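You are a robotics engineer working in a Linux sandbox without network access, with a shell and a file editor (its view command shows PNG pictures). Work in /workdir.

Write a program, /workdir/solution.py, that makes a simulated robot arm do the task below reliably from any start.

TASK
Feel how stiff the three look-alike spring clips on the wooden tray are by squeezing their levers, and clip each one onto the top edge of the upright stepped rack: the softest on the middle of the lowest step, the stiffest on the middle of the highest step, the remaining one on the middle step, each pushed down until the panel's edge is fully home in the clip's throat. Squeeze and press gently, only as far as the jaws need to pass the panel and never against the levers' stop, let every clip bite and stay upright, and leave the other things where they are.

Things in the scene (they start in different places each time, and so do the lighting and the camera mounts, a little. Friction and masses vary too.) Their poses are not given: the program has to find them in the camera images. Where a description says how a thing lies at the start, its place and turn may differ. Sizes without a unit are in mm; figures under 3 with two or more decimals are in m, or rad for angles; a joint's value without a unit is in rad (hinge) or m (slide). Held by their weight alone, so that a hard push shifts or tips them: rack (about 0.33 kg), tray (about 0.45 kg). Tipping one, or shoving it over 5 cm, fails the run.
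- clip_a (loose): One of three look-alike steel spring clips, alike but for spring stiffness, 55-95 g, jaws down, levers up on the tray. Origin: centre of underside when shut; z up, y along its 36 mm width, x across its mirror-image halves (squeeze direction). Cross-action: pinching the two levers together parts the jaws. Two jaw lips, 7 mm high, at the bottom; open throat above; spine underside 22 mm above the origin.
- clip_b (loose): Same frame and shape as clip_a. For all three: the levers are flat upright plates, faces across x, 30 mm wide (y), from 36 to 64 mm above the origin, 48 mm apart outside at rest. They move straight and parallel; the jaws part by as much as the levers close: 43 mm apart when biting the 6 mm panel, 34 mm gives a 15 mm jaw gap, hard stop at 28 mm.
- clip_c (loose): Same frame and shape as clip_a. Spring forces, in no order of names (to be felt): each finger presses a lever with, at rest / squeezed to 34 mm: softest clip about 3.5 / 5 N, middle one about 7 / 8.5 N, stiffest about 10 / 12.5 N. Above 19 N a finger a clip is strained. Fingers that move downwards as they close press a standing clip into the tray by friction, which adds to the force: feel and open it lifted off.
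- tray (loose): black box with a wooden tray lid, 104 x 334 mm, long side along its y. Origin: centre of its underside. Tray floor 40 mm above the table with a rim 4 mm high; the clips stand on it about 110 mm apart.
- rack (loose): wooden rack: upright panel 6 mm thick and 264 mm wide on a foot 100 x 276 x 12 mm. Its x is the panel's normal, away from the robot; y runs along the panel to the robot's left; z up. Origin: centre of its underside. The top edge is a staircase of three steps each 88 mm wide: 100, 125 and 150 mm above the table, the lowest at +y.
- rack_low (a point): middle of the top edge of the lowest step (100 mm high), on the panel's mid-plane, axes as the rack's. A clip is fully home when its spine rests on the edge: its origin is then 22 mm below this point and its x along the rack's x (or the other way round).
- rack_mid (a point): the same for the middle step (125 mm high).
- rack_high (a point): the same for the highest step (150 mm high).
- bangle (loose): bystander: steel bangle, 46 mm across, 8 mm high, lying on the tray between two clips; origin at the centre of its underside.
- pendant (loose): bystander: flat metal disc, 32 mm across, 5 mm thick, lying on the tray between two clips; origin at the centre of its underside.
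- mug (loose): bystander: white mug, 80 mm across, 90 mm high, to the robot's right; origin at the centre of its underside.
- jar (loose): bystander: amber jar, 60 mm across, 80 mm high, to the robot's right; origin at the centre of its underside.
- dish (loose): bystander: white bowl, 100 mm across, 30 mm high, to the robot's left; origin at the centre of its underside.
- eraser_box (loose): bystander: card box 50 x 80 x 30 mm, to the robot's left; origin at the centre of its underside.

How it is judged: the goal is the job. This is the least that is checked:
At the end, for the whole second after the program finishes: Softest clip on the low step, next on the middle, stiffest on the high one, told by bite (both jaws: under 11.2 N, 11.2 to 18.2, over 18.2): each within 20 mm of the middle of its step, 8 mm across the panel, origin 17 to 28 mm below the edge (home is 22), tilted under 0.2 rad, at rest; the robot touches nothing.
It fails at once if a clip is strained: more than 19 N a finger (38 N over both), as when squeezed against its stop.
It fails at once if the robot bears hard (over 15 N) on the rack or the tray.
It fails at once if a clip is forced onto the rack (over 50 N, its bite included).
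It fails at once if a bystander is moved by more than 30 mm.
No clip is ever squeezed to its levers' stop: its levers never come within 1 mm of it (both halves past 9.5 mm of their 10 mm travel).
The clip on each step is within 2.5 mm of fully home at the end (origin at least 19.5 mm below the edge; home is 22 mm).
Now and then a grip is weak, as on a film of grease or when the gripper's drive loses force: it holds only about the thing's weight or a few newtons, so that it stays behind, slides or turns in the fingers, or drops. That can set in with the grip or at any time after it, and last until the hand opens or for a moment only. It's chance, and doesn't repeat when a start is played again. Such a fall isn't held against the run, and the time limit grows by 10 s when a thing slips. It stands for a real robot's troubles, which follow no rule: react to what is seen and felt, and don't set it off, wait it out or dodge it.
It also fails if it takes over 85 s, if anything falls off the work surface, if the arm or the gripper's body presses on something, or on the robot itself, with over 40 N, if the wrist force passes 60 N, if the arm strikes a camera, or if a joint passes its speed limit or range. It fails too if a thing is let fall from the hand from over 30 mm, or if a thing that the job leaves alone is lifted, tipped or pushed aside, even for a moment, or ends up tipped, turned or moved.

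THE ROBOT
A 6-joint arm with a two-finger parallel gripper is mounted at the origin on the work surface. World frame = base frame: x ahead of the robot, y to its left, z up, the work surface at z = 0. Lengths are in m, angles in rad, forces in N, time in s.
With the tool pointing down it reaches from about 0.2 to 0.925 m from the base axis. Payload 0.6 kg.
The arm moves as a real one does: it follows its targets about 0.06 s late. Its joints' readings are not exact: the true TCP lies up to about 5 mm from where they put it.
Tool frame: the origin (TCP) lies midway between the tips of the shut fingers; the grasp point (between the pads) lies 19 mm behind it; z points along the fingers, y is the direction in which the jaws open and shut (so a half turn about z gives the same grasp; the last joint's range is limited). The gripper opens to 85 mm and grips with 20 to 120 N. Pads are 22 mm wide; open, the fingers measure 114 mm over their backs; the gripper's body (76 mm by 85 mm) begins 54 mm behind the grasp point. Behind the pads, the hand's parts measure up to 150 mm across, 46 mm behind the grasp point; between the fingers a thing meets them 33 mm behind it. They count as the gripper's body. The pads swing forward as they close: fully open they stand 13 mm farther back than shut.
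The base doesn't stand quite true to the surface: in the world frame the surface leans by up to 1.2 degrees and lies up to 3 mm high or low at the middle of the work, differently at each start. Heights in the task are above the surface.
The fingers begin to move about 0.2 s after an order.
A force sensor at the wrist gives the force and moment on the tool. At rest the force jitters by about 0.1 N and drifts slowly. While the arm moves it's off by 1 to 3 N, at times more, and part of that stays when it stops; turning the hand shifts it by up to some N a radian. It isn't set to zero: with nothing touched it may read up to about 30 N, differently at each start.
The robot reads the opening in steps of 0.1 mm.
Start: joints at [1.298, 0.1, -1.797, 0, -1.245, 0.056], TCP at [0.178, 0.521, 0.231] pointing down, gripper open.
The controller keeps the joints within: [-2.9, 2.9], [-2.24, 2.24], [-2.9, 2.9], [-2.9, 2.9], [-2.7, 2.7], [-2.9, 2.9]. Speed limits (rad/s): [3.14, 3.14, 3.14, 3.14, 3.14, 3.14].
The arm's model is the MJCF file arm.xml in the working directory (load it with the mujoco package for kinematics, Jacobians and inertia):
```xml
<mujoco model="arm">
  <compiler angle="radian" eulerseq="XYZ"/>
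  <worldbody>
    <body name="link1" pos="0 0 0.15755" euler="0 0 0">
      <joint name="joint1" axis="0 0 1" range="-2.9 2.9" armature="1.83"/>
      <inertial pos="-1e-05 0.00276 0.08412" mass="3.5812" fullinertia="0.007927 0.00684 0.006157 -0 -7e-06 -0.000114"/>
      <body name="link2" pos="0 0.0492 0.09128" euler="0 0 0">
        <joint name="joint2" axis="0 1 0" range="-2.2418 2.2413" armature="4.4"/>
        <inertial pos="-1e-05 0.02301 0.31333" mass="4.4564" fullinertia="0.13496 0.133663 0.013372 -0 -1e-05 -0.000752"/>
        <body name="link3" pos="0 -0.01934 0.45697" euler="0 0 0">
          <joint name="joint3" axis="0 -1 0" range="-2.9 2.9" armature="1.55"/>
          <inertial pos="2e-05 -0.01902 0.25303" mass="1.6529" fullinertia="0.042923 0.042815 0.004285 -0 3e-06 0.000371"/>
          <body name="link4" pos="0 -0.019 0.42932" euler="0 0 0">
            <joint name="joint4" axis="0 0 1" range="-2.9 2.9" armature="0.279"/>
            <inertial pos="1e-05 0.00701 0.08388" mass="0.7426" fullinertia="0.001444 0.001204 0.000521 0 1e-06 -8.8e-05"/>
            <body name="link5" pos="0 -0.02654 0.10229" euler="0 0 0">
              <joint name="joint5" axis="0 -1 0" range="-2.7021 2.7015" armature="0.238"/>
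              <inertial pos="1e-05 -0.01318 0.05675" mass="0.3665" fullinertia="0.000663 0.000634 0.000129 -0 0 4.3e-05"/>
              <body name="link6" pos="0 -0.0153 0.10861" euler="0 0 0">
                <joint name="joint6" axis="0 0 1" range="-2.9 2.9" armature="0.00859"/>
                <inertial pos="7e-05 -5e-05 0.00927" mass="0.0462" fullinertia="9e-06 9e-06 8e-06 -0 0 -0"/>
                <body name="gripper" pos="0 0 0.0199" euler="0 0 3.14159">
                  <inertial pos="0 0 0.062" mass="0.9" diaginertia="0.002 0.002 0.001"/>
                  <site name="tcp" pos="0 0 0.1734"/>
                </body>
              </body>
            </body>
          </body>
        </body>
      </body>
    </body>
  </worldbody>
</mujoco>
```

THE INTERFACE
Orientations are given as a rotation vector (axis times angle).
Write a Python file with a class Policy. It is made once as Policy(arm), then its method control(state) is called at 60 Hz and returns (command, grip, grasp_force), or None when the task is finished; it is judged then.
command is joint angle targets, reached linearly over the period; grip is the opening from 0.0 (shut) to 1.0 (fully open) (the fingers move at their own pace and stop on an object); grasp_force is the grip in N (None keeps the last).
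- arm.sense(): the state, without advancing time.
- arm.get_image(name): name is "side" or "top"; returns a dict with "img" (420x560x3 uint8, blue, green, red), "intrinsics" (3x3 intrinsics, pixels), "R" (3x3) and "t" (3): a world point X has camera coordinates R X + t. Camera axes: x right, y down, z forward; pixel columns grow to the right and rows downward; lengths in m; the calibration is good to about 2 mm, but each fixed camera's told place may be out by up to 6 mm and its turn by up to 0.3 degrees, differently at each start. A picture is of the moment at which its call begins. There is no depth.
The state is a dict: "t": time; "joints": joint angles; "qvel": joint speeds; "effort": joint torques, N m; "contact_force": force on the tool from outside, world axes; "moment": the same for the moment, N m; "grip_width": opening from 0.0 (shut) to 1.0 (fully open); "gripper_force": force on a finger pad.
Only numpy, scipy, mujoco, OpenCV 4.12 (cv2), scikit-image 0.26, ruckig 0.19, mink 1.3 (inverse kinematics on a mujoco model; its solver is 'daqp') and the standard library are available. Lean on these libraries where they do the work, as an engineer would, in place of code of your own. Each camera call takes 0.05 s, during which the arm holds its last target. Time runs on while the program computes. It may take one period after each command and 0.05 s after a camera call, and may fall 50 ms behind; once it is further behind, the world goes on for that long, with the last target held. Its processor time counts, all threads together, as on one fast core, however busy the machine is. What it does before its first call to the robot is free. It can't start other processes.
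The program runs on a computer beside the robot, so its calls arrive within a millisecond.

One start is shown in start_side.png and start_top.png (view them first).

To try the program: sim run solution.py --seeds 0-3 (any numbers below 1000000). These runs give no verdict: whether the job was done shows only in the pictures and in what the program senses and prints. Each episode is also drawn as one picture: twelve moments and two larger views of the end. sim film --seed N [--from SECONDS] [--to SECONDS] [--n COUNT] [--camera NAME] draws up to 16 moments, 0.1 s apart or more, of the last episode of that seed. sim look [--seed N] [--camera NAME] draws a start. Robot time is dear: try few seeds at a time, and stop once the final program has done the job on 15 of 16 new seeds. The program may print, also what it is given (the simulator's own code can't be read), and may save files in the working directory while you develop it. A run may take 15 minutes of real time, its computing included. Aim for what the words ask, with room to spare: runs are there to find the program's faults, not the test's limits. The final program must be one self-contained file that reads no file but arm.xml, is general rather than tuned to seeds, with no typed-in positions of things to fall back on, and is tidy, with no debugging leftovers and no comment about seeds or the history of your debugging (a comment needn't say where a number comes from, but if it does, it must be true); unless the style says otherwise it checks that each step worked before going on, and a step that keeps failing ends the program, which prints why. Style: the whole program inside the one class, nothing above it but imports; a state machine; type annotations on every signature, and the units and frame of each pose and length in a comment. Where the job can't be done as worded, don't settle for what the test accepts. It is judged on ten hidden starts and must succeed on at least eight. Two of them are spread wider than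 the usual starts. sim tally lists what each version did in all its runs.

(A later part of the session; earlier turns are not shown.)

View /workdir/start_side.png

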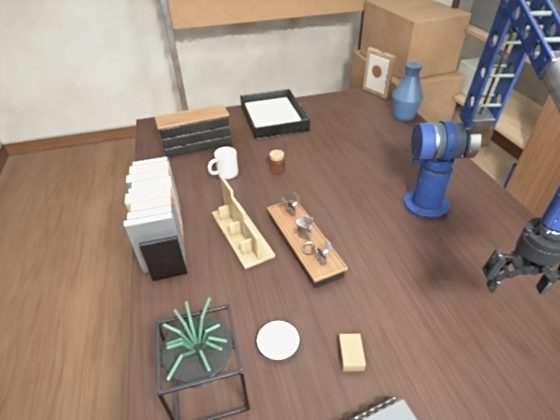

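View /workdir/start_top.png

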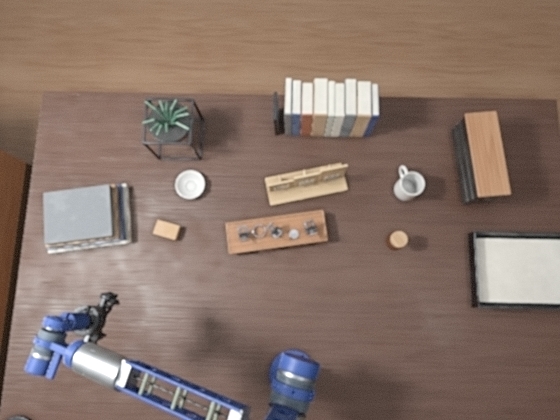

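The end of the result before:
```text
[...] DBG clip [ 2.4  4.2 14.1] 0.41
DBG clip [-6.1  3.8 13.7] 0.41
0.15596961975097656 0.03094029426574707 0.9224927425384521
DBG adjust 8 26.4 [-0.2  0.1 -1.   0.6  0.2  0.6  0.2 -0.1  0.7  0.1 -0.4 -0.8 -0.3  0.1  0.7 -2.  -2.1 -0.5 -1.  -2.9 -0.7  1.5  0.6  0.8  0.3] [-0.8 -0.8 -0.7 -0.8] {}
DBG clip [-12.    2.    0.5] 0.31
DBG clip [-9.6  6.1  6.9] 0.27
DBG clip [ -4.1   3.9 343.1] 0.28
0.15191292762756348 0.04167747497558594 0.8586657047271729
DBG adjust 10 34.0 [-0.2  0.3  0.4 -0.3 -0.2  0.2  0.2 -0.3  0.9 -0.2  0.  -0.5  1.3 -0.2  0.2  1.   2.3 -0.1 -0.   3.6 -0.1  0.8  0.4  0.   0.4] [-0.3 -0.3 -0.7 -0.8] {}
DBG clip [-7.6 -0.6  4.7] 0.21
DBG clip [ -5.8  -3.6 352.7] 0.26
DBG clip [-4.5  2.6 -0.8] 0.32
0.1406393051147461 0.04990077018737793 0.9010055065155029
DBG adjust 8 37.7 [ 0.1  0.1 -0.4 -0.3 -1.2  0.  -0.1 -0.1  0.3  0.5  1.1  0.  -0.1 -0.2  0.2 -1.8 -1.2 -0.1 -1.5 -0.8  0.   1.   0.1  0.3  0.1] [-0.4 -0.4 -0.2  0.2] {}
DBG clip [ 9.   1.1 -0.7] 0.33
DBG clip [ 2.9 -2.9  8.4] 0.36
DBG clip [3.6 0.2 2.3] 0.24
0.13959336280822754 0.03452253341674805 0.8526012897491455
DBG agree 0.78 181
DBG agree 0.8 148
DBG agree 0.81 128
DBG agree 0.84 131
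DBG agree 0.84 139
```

```bash
cd /workdir; cat solution.py dev/hook.py > dev/t.py; cat >> dev/t.py <<'E'
    def _choose(s):
        r=yield from super()._choose()
        s.clip=s.clip@s._pose([0,0,0],[.4,.22,0][len(s.waiting)])
        return r
E
sim run dev/t.py --seeds 0 | cut -c1-230
cat > dev/onset.py <<'E'
import pickle,sys,glob,os,numpy as np
np.set_printoptions(precision=2,suppress=True,linewidth=200)
for f in sorted(glob.glob('data/r_*'),key=os.path.getmtime)[-int(sys.argv[1]):]:
    log,pics,keep=pickle.load(open(f,'rb'));print(f)
    F=np.array([l['gripper_force'] for l in log]);W=np.array([l['grip_width']*85 for l in log])
    i=1
    while i<len(F):
        if F[i]>.3 and F[i-1]<=.3:
            print('%.1f'%log[i]['t'],' '.join('%.1f:%.1f'%(W[k],F[k]) for k in range(i,min(len(F),i+26),2)));i+=60
        i+=1
E
python3 dev/onset.py 1
```

```text
seed 0: ran (42.18 s, 1.79 s of it while the program computed)
  peaks (forces smoothed over 0.04 s; joint_speed as a share of its limit): {'wrist_N': 4.48, 'joint_speed': 0.72}
  printed:
    DBG agree 0.99 166
    DBG agree 0.85 132
    DBG agree 0.94 143
    DBG agree 0.87 152
    DBG hand side [2 0] [0.86 2.17] 0.18
    DBG hand top [-2 -1] [-1.58 -1.18] 0.16
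    DBG adjust 9 37.4 [-0.2  0.8 -0.5  0.6  0.3  0.1 -0.   0.2  1.3  0.6 -0.6 -0.5  1.2  0.6 -0.2  0.9 -0.8 -0.2  0.4 -0.9 -0.3  0.7  0.3  0.7  0.1] [ 0.4 -0.   0.3 -0.4] {'side': array([0.85683594, 2.17119141]), 'top': array([-1.
    DBG clip [1.9 5.7 0.2] 0.3
    DBG clip [  8.2  -5.8 -13.1] 0.33
    DBG clip [  3.8  -1.2 155. ] 0.3
    DBG stop 1.0 0.2
    DBG hand side [1 0] [-0.05 -0.68] 0.23
    DBG look [-0.1 -1.4  1.3] 0.0 [0.6 0.3 0.1 0.  0.1 0.2 0.3 0.4 0.6 0.9 1.1 1.3 1.6 1.9 2.3 2.5 2.7 2.9 3.1]
    7.8 s: 4.8 N, so step 1
    DBG hand side [1 0] [0.06 0.32] 0.31
    DBG look [-0.1  0.6 -0.6] -0.002 [0.2 0.  0.  0.1 0.4 0.5 0.6 0.8 0.9 1.2 1.5 1.7 1.9 2.1 2.2 2.3 2.5 2.7 3. ]
    DBG agree 0.98 90
    DBG rack [-0.2 -0.5 -1.5]
    DBG stop 1.0 -0.1
    DBG stop 0.57 2.6
    DBG short -1.3 True
    DBG stop 1.0 -0.3
    DBG hand side [0 0] [ 0.16 -0.08] 0.23
    DBG look [-0.5 -0.   0.2] -0.004 [0.  0.  0.  0.1 0.3 0.4 0.5 0.7 0.7 0.9 1.  1.1 1.2 1.3 1.3 1.4 1.5 1.6 1.8]
    21.3 s: 14.3 N, so step 3
    DBG hand side [0 2] [-1.05 -0.16] 0.28
    DBG look [ 3.  -0.6  0.6] 0.0 [0.9 0.6 0.3 0.  0.5 0.8 1.3 2.  2.5 3.1 3.7 4.2 4.8 5.5 6.2 6.7 7.3 7.8 8.3]
    DBG agree 0.85 144
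    DBG rack [-1.  -0.4  9.1]
    DBG stop 0.53 3.8
    DBG short 19.6 True
    26.3 s: jaws missed the panel
    DBG hand side [0 1] [-0.86 -0.33] 0.28
    DBG look [ 2.4 -0.8  1. ] 0.0 [1.1 0.7 0.2 0.  0.4 1.  1.6 2.1 2.4 2.9 3.3 3.9 4.7 5.5 6.2 6.8 7.5 8.  8.6]
    DBG agree 0.87 145
    DBG rack [ 0.   0.  -0.6]
    DBG stop 0.54 3.2
    DBG short 19.3 True
    28.9 s: jaws missed the panel
    DBG hand side [0 1] [-1.09 -0.39] 0.27
    DBG look [ 3.  -1.   1.1] 0.0 [1.3 0.6 0.1 0.  0.5 1.  1.6 1.9 2.2 2.7 3.2 3.9 4.6 5.5 6.3 7.1 7.7 8.1 8.6]
    DBG agree 0.88 145
    DBG rack [ 0.  -0.  -0.3]
    DBG stop 1.0 0.3
    DBG stop 0.59 2.7
    DBG short -1.5 True
    DBG stop 1.0 -0.3
    40.5 s: grip failed while feeling
    DBG put_back 0.0378916861826698 12.743595913052559
    saved 422.2351
seed 0 drawn, picture: /workdir/pics/film_16_0.png
1 run
data/r_422.2351.pkl
6.4 48.7:2.5 47.6:3.6 46.5:3.7 45.6:3.8 45.6:3.8 45.6:3.8 45.6:3.8 45.6:3.8 45.6:3.8 45.6:3.8 45.6:3.8 45.6:3.8 45.6:3.8
19.8 52.1:2.4 51.1:8.6 50.0:10.7 48.8:11.0 47.7:11.3 46.6:11.6 45.8:11.6 45.8:11.5 45.8:11.5 45.8:11.5 45.8:11.5 45.8:11.5 45.8:11.5
38.9 55.4:1.3 54.5:7.7 53.3:8.4 52.2:8.6 51.1:9.0 50.0:9.2 48.8:9.5 47.7:9.7 46.5:10.0 45.8:10.1 45.8:10.0 45.8:10.0 45.8:10.0
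```

```bash
cd /workdir; cat > dev/hv.py <<'E'
import sys,pickle,time,numpy as np,cv2,glob,os
sys.path.insert(0,'/workdir');from solution import Policy
from v import grid
np.set_printoptions(suppress=True, linewidth=220)
def restore(f):
    log,pics,keep=pickle.load(open(f,'rb'));P=Policy(None);P.__dict__.update(keep);return P,log,pics
if __name__=='__main__':
  L=[]
  for f in sys.argv[1:]:
    P,log,pics=restore(f)
    for p in pics[2:]:
        if 'top' in p['pics']: continue
        im=p['pics']['side'].astype(np.float32);P.hand=p['hand'];load=P.open_clip_solid-[0,0,P.GRIP_HEIGHT]
        sh=P._find_hand('side',im,P.scenery['side'],P.hand,load);c=P.cameras['side']
        if sh is None: sh=np.zeros(2)
        o=np.int32(P._project(c,P.hand[:3,3]))-(40,45)
        g=cv2.resize(im[o[1]:o[1]+80,o[0]:o[0]+80],None,fx=7,fy=7,interpolation=cv2.INTER_CUBIC)
        for b in P._apply(P.hand,np.r_[P.hand_solid[[0,4,6,10,14]],load[[3,6]]]): cv2.polylines(g,[cv2.convexHull(np.int32(((P._project(c,b)+sh-o+.5)*7-.5)*16))],True,(0,255,0),1,8,4)
        for b in P._apply(P.rack,P.rack_solid[1:]): cv2.polylines(g,[cv2.convexHull(np.int32(((P._project(c,b)-o+.5)*7-.5)*16))],True,(255,0,0),1,8,4)
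        L.append(g)
  cv2.imwrite('/tmp/a.png',grid(L[:12],3))
E
python3 dev/hv.py data/r_422.2351.pkl
```

View /tmp/a.png

```text
DBG hand side [1 0] [-0.01 -0.68] 0.23
DBG hand side [1 0] [0.06 0.32] 0.31
DBG hand side [0 0] [ 0.16 -0.08] 0.23
DBG hand side [0 2] [-1.   -0.16] 0.28
DBG hand side [0 1] [-1.04 -0.31] 0.28
DBG hand side [0 1] [-1.09 -0.27] 0.27
```

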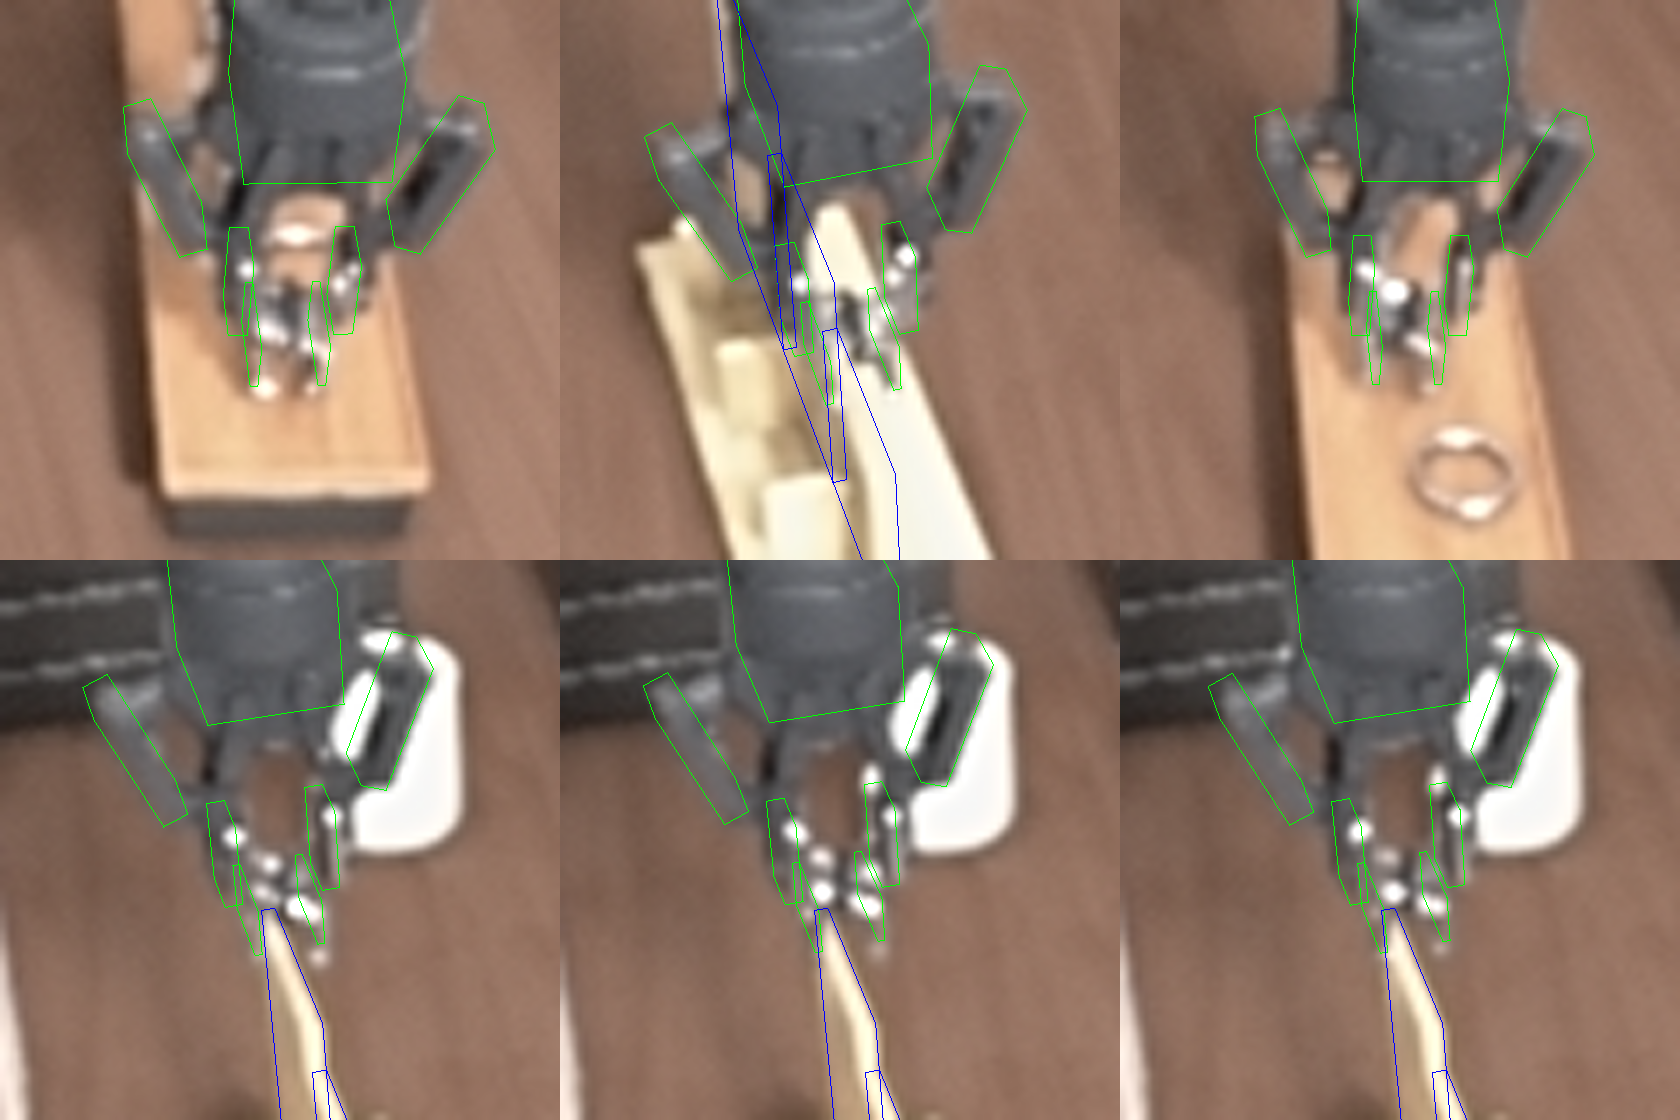

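```bash
cd /workdir; cat > dev/ed.py <<'E'
import re
class Ed:
    def __init__(s,f='/workdir/solution.py'): s.f=f;s.s=open(f).read()
    def rep(s,a,b,n=1):
        assert s.s.count(a)==n,(s.s.count(a),a); s.s=s.s.replace(a,b)
    def fn(s,name,new):
        m=re.search(r'(    @staticmethod\n)?    def %s\(.*?(?=\n(\n    def |\n    @|\n    # ---)|\Z)'%name,s.s,re.S);assert m,name
        s.s=s.s[:m.start()]+new.strip('\n')+s.s[m.end():]
    def save(s): open(s.f,'w').write(s.s.rstrip('\n')+'\n')
E
python3 - <<'E'
import sys;sys.path.insert(0,'dev');from ed import Ed
e=Ed()
e.rep('''"grasp": self._grasp, "feel"''','''"grasp": self._grasp, "pinch": self._pinch, "feel"''')
e.rep('''        yield from self._set_opening(self.HOLD_OPENING, 0.035)
        if not self._holding():
            yield from self._let_go()
            return self._retry("no firm hold on the levers", "search")
        return "feel"
''','''        self.last_turn = 0.0
        return "pinch"

    def _pinch(self) -> Steps:
        """Takes the levers lightly, and turns the hand if it meets them askew.

        Friction keeps a skewed clip from squaring up between the pads. It
        shows as a first touch at a wider opening than the levers' own.
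        """
        yield from self._set_opening(0.058, 0.08, settle=0)
        touch = yield from self._set_opening(self.HOLD_OPENING, 0.022)
        if self.state["gripper_force"] < 0.2:
            yield from self._let_go()
            return self._retry("no levers between the fingers", "search")
        skew = (touch - self.LEVER_SPAN) / self.PAD_WIDTH
        print("DBG skew", round(touch * 1e3, 1), round(np.degrees(skew), 1), round(np.degrees(self.last_turn), 1))
        if skew < self.MAX_SKEW and self._holding():
            return "feel"
        yield from self._set_opening(0.060, 0.08)
        if skew < self.MAX_SKEW:
            return self._retry("no firm hold on the levers", "pinch")
        # The touch doesn't tell which way: go on only if the last turn helped.
        helped = skew < abs(self.last_turn)
        self.last_turn = min(skew, 0.5) * np.copysign(1, self.last_turn) * (1 if helped else -1)
        turn = self._pose([0, 0, 0], self.last_turn)
        self.clip = self.clip @ turn
        yield from self._move(self.hand @ turn)
        return self._retry("clip askew between the pads", "pinch")
''')
e.rep('''"""Takes the standing clip lightly by its levers."""''','''"""Lowers the open fingers about the levers of the standing clip."""''')
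e.rep('''    CLIP_HEIGHT = 0.064
''','''    CLIP_HEIGHT = 0.064
    LEVER_SPAN = 0.048
    PAD_WIDTH = 0.022
    MAX_SKEW = 0.06         # rad between the pads and the levers
''')
e.rep('''        self.tries: dict = {}
''','''        self.last_turn = 0.0          # last correction of the grip's yaw, rad
        self.tries: dict = {}
''')
e.fn('_set_opening','''
    def _set_opening(self, opening: float, speed: float, settle: float = 0.3) -> Steps:
        """Ramps the fingers (m/s) to an opening (m) and lets them settle (s).

        Returns the widest opening (m) at which the pads bore on something.
        """
        count = int(abs(opening - self.opening) / (speed * self.PERIOD)) + 1
        ramp = np.linspace(self.opening, opening, count + 1)[1:]
        touch = 0.0
        for value in np.r_[ramp, [opening] * round(settle / self.PERIOD)]:
            self.opening = value
            yield
            if self.state["gripper_force"] > self.HELD_FORCE:
                touch = max(touch, self._width())
        return touch
''')
e.rep('''self.opening = max(self.opening, self._width() + 0.001)
''','''self.opening = max(self.opening, self._width() + 0.001)
''')
# shared shades
e.rep('''    def _coverage(self, camera: np.ndarray, solid: np.ndarray, size: int) -> np.ndarray:
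        """Per pixel, the shares of background and of each block's 3 face pairs."""
''','''    def _coverage(self, camera: np.ndarray, solid: np.ndarray, size: int, alike: int = 1) -> np.ndarray:
        """Per pixel, the shares of background and of each block's 3 face pairs.

        The first alike blocks count as one.
        """
''')
e.rep("int(1 + 3 * block + face // 2)","int(1 + 3 * max(block + 1 - alike, 0) + face // 2)")
e.rep("count = 1 + 3 * len(solid)","count = 1 + 3 * (len(solid) + 1 - alike)")
e.rep("shift: Sequence[float] = (0, 0)) -> float:","shift: Sequence[float] = (0, 0), alike: int = 1) -> float:")
e.rep("solid, window.size)\n        count","solid, window.size, alike)\n        count")
e.rep("The first block is expected to be dark.","The first alike blocks share theirs, and are dark.")
e.rep('''            block((17, -11, 0), (24.5, 11, 37.5)), block((24.5, -7.5, 5), (30, 7.5, 44.5)),
''','''            block((24.5, -7.5, 5), (30, 7.5, 44.5)),
''')
e.rep('''        self.hand_solid = np.concatenate([finger, finger * [-1, 1, 1], [
            block((-26, -26, 85), (26, 26, 100)), block((-39, -20, 100), (39, 20, 125)),
            block((-27, -31, 100), (27, 31, 150))]])''','''        body = [block((-26, -26, 85), (26, 26, 100)), block((-39, -20, 100), (39, 20, 125)),
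                block((-27, -27, 100), (27, 27, 150)), block((-36, -13, 125), (36, 13, 150)),
                block((-13, -36, 115), (13, 36, 150))]
        pad = block((17, -11, 0), (24.5, 11, 37.5))
        self.hand_solid = np.concatenate([finger, finger * [-1, 1, 1], body, [pad, pad * [-1, 1, 1]]])
        self.dark_blocks = len(self.hand_solid) - 2''')
e.rep('''        near = cv2.dilate(1 - self._coverage(window.camera, solid, size)[..., 0], np.ones((3, 3)))
''','')
e.rep('''        window.weight = window.weight * (1 - hidden)
''','''        window.weight = window.weight * (1 - hidden) * (1 - window.glare)
''')
e.rep('''        # The wrist above the modelled part of the hand is left out.
''','''        # Left out: the wrist, and bright things behind, which eat into the outline.
''')
e.rep("return self._misfit(window, solid, shift)","return self._misfit(window, solid, shift, self.dark_blocks)")
e.rep('''        return SimpleNamespace(camera=self._shifted(self.cameras[name], size // 2 - middle), size=size,
''','''        glare = np.clip((cv2.dilate(background @ self.LUMA, np.ones((3, 3))) - 180) / 60, 0, 0.9)
        return SimpleNamespace(camera=self._shifted(self.cameras[name], size // 2 - middle), size=size, glare=glare,
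''')
e.rep("np.r_[load - [0, 0, slide], self.hand_solid]), shift)","np.r_[self.hand_solid, load - [0, 0, slide]]), shift, self.dark_blocks)")
e.save()
E
python3 dev/hv.py data/r_422.2351.pkl; cat solution.py dev/hook.py > dev/t.py; sim run dev/t.py --seeds 1-4 | cut -c1-150 | grep -v -e agree -e "stop 1.0"
```

```text
DBG hand side [1 0] [ 0.24 -0.67] 0.25
DBG hand side [1 0] [ 0.33 -0.23] 0.2
DBG hand side [0 0] [ 0.19 -0.8 ] 0.27
DBG hand side [0 2] [0.02 0.7 ] 0.27
DBG hand side [0 2] [-0.05  0.23] 0.28
DBG hand side [0 1] [-0.03  0.24] 0.27
seed 1: ran (46.64 s, 1.34 s of it while the program computed)
  peaks (forces smoothed over 0.04 s; joint_speed as a share of its limit): {'wrist_N': 5.49, 'joint_speed': 0.72}
  printed:
    DBG hand side [0 0] [0.33 1.27] 0.25
    DBG hand top [-4  1] [-4.02  1.87] 0.23
    DBG adjust 9 45.4 [ 0.   0.1 -0.6  0.2  0.  -0.3 -0.4  1.1 -0.6  1.3  0.4  0.5  0.3  0.2  0.4  0.3 -0.8  0.   0.3 -0.9 -0.1  1.5  0.7  1.3  0.5] [
    DBG clip [  1.6   2.3 189.9] 0.29
    DBG clip [-3.2  4.9 -9.1] 0.42
    DBG clip [-8.1 -1.2  2.6] 0.31
    DBG skew 47.4 -1.5 0.0
    DBG hand side [-1  0] [0.78 0.07] 0.35
    DBG look [-2.   0.7 -0.1] 0.002 [0.8 0.5 0.2 0.1 0.  0.1 0.1 0.2 0.4 0.5 0.6 0.7 0.9 1.1 1.3 1.6 1.9 2.1 2.5]
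    8.0 s: 12.2 N, so step 3
    DBG hand side [-1  0] [-0.39  0.25] 0.48
    DBG look [ 1.3  0.3 -0.6] 0.002 [1.1 0.8 0.4 0.2 0.  0.2 0.2 0.3 0.1 0.  0.1 0.4 0.9 1.7 2.5 3.3 3.9 4.5 5. ]
    DBG rack [ 0.2 -0.5  1.6]
    DBG stop 0.55 3.7
    DBG short -1.1 True
    DBG skew 47.4 -1.5 0.0
    DBG hand side [0 0] [0.43 0.23] 0.29
    DBG look [-1.1  0.8 -0.5] -0.002 [0.1 0.  0.  0.  0.1 0.2 0.4 0.6 0.8 1.1 1.3 1.6 1.9 2.2 2.5 2.8 3.1 3.4 3.7]
    22.2 s: 4.7 N, so step 1
    DBG hand side [-1  0] [0.02 0.62] 0.35
    DBG look [ 0.2  1.1 -1.4] -0.002 [0.3 0.1 0.  0.1 0.3 0.6 0.8 1.1 1.4 1.9 2.4 2.9 3.4 3.9 4.5 5.  5.6 6.2 6.8]
    DBG rack [-1.2 -0.2 -5.2]
    DBG stop 0.65 2.5
    DBG stop 0.65 3.5
    DBG short -2.2 True
    DBG skew 47.9 -0.4 0.0
    DBG hand side [0 0] [ 0.08 -0.45] 0.33
    DBG look [-0.5 -0.8  1.1] -0.002 [0.1 0.  0.  0.  0.1 0.2 0.4 0.5 0.8 1.1 1.3 1.7 2.  2.3 2.6 2.8 3.  3.2 3.3]
    35.9 s: 8.3 N, so step 2
    DBG hand side [-2  0] [-0.11  0.59] 0.3
    DBG look [ 0.6  1.  -1.4] -0.002 [ 0.4  0.   0.   0.3  0.7  1.3  1.7  2.3  3.2  4.2  5.2  6.2  7.   7.8  8.4  9.2  9.8 10.5 11.2]
    DBG rack [-0.4  0.6  6.7]
    DBG stop 0.65 2.3
    DBG stop 0.66 3.4
    DBG short -2.3 True
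    All three clips are home.
    saved 444.8120
seed 2: ran (40.11 s, 1.19 s of it while the program computed)
  peaks (forces smoothed over 0.04 s; joint_speed as a share of its limit): {'wrist_N': 5.33, 'joint_speed': 0.72}
  printed:
    DBG hand side [-2  3] [-2.04  3.82] 0.19
    DBG hand top [-2 -3] [-1.35 -2.15] 0.18
    DBG adjust 10 38.3 [ 0.9  1.2 -0.4  0.9 -0.8  0.4  0.5  0.1  1.   0.6 -0.6 -0.2  0.3  1.1  0.1 -2.4 -4.1 -0.3 -1.9 -4.1 -0.1  0.7  0.7  0.6  0.9] 
    DBG clip [-5.   1.2  8.4] 0.33
    DBG clip [ -0.9   3.1 -10.5] 0.35
    DBG clip [ 10.5   3.5 -12.3] 0.26
    DBG skew 49.0 2.5 0.0
    DBG hand side [0 0] [ 0.11 -0.73] 0.21
    DBG look [-0.6 -1.4  1.4] -0.002 [0.  0.  0.  0.  0.2 0.3 0.6 0.9 1.3 1.7 2.2 2.5 3.  3.4 3.8 4.2 4.5 4.8 5.1]
    8.0 s: 12.4 N, so step 3
    DBG hand side [1 0] [-0.28 -0.03] 0.25
    DBG look [ 0.9 -0.2  0.1] 0.0 [0.9 0.7 0.3 0.  0.2 0.1 0.  0.2 0.4 0.6 0.7 0.9 1.3 1.7 2.2 2.6 3.  3.4 3.6]
    DBG rack [-0.  -0.5  0.5]
    DBG stop 0.46 2.7
    DBG short -0.1 True
    DBG skew 47.4 -1.5 0.0
    DBG hand side [0 0] [-0.14 -0.18] 0.18
    DBG look [ 0.3 -0.5  0.4] 0.004 [0.2 0.2 0.1 0.  0.  0.  0.  0.1 0.1 0.2 0.3 0.4 0.6 0.8 1.  1.2 1.5 1.7 1.9]
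    21.7 s: 4.7 N, so step 1
    DBG hand side [-1  0] [ 0.09 -0.07] 0.14
    DBG look [-0.3 -0.1  0.1] -0.002 [0.3 0.1 0.  0.  0.2 0.3 0.5 0.7 0.9 1.1 1.3 1.5 1.7 1.9 2.1 2.2 2.3 2.4 2.5]
    DBG rack [ 0.2 -1.   1.4]
    DBG stop 0.45 3.3
    DBG short 0.0 True
    DBG skew 47.4 -1.5 0.0
    DBG hand side [0 0] [-0.41 -0.36] 0.23
    DBG look [ 1.2 -1.1  0.9] 0.0 [0.2 0.1 0.  0.  0.2 0.3 0.6 0.8 1.  1.3 1.5 1.9 2.2 2.6 3.  3.3 3.7 4.  4.3]
    35.6 s: 8.3 N, so step 2
    DBG hand side [0 1] [-0.05 -0.26] 0.2
    DBG look [ 0.  -0.5  0.6] -0.006 [0.  0.  0.3 0.8 1.3 1.8 2.2 2.6 2.9 3.3 3.7 4.2 4.6 5.1 5.5 6.  6.3 6.8 7.1]
    38.3 s: clip slid on the way
    DBG put_back 0.03410251756440281 8.290518969297409
    saved 422.6631
seed 3: ran (45.06 s, 1.32 s of it while the program computed)
  peaks (forces smoothed over 0.04 s; joint_speed as a share of its limit): {'wrist_N': 5.42, 'joint_speed': 0.72}
  printed:
    DBG hand side [1 0] [0.84 0.71] 0.18
    DBG hand top [0 0] [ 0.72 -0.17] 0.2
    DBG adjust 7 37.5 [-0.1  0.8  0.3 -0.  -0.6 -0.5  0.1 -0.4  1.2 -0.1  0.1  0.2  0.2  0.2 -1.   0.3 -1.5  0.1  0.3 -0.   0.6  0.7  0.3  0.3  0.9] [
    DBG clip [ -2.7   3.8 182.8] 0.29
    DBG clip [-1.7  1.3 -1.2] 0.35
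    DBG clip [-3.5  2.5 10.8] 0.33
    DBG skew 47.9 -0.4 0.0
    DBG hand side [0 0] [ 0.05 -0.85] 0.27
    DBG look [-0.5 -1.6  1.9] 0.002 [0.5 0.3 0.2 0.1 0.  0.  0.2 0.4 0.6 0.8 1.1 1.4 1.6 1.9 2.1 2.4 2.7 2.9 3.2]
    8.1 s: 4.8 N, so step 1
    DBG hand side [-1  0] [0.38 0.22] 0.15
    DBG look [-0.9  0.5 -0.5] -0.004 [0.  0.  0.  0.2 0.4 0.4 0.6 0.7 0.8 0.9 0.9 1.  1.  1.  1.1 1.2 1.2 1.4 1.6]
    DBG rack [-0.1 -0.3 -0.3]
    DBG stop 0.31 2.9
    DBG short 1.6 True
    DBG skew 47.9 -0.4 0.0
    DBG hand side [0 0] [-0.05 -0.59] 0.22
    DBG look [-0.1 -1.2  1.5] 0.0 [0.4 0.3 0.2 0.  0.  0.  0.2 0.4 0.7 1.  1.3 1.6 1.9 2.1 2.4 2.6 2.8 3.  3.2]
    21.7 s: 8.3 N, so step 2
    DBG hand side [0 1] [0.14 0.24] 0.15
    DBG look [-0.3  0.5 -0.6] -0.002 [0.3 0.2 0.  0.2 0.5 0.8 1.2 1.6 2.  2.3 2.6 2.9 3.1 3.4 3.7 4.  4.3 4.7 5. ]
    DBG rack [-0.  -0.2  0. ]
    DBG stop 0.32 2.7
    DBG short 1.5 True
    DBG skew 48.8 2.2 0.0
    DBG hand side [ 0 -1] [-0.09 -0.72] 0.19
    DBG look [-0.  -1.5  2. ] 0.0 [0.2 0.1 0.  0.  0.  0.1 0.4 0.6 0.8 1.  1.3 1.5 1.8 1.9 2.1 2.3 2.4 2.6 2.7]
    35.2 s: 12.3 N, so step 3
    DBG hand side [0 0] [-0.08 -0.34] 0.24
    DBG look [ 0.1 -0.6  0.8] 0.0 [0.8 0.6 0.3 0.  0.  0.2 0.5 0.8 1.2 1.5 1.9 2.2 2.5 2.8 3.1 3.4 3.5 3.6 3.6]
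    DBG rack [-0.1 -0.2  0.4]
    DBG stop 0.34 2.7
    DBG short 1.3 True
    All three clips are home.
    saved 432.3975
seed 4: ran (12.19 s, 1.04 s of it while the program computed)
  peaks (forces smoothed over 0.04 s; joint_speed as a share of its limit): {'wrist_N': 4.44, 'joint_speed': 0.72}
  printed:
    DBG hand side [0 0] [-0.06  1.66] 0.19
    DBG hand top [-1  1] [-0.89  1.49] 0.18
    DBG adjust 7 37.2 [ 0.1  1.2  0.   0.3  0.2  0.7 -0.6  0.   0.9  0.3  0.4 -0.9  1.1  0.   0.5 -0.1 -0.8 -0.3 -0.6 -0.8 -0.8  0.3  0.2  0.1  0.5] [
    DBG clip [ 7.4  0.3 -0.8] 0.27
    DBG clip [-6.9  5.6  9.4] 0.31
    DBG clip [  9.9   7.5 358.7] 0.31
    DBG skew 47.4 -1.5 0.0
    DBG hand side [0 0] [ 0.27 -0.89] 0.23
    DBG look [-1.2 -1.5  1.6] 0.0 [0.4 0.3 0.1 0.  0.1 0.2 0.4 0.6 0.8 1.1 1.3 1.5 1.7 1.8 2.  2.2 2.4 2.5 2.7]
    7.9 s: 8.3 N, so step 2
    DBG hand side [1 0] [0.39 0.22] 0.19
    DBG look [-1.   0.6 -0.5] -0.006 [0.  0.1 0.  0.  0.1 0.4 0.7 0.9 1.1 1.4 1.8 2.4 3.  3.7 4.4 5.1 5.9 6.5 7. ]
    10.4 s: clip slid on the way
    DBG put_back 0.03410251756440281 8.29024538397789
    saved 418.2889
seed 1 drawn, picture: /workdir/pics/film_20_1.png
seed 2 drawn, picture: /workdir/pics/film_20_2.png
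seed 3 drawn, picture: /workdir/pics/film_20_3.png
seed 4 drawn, picture: /workdir/pics/film_20_4.png
4 run
```

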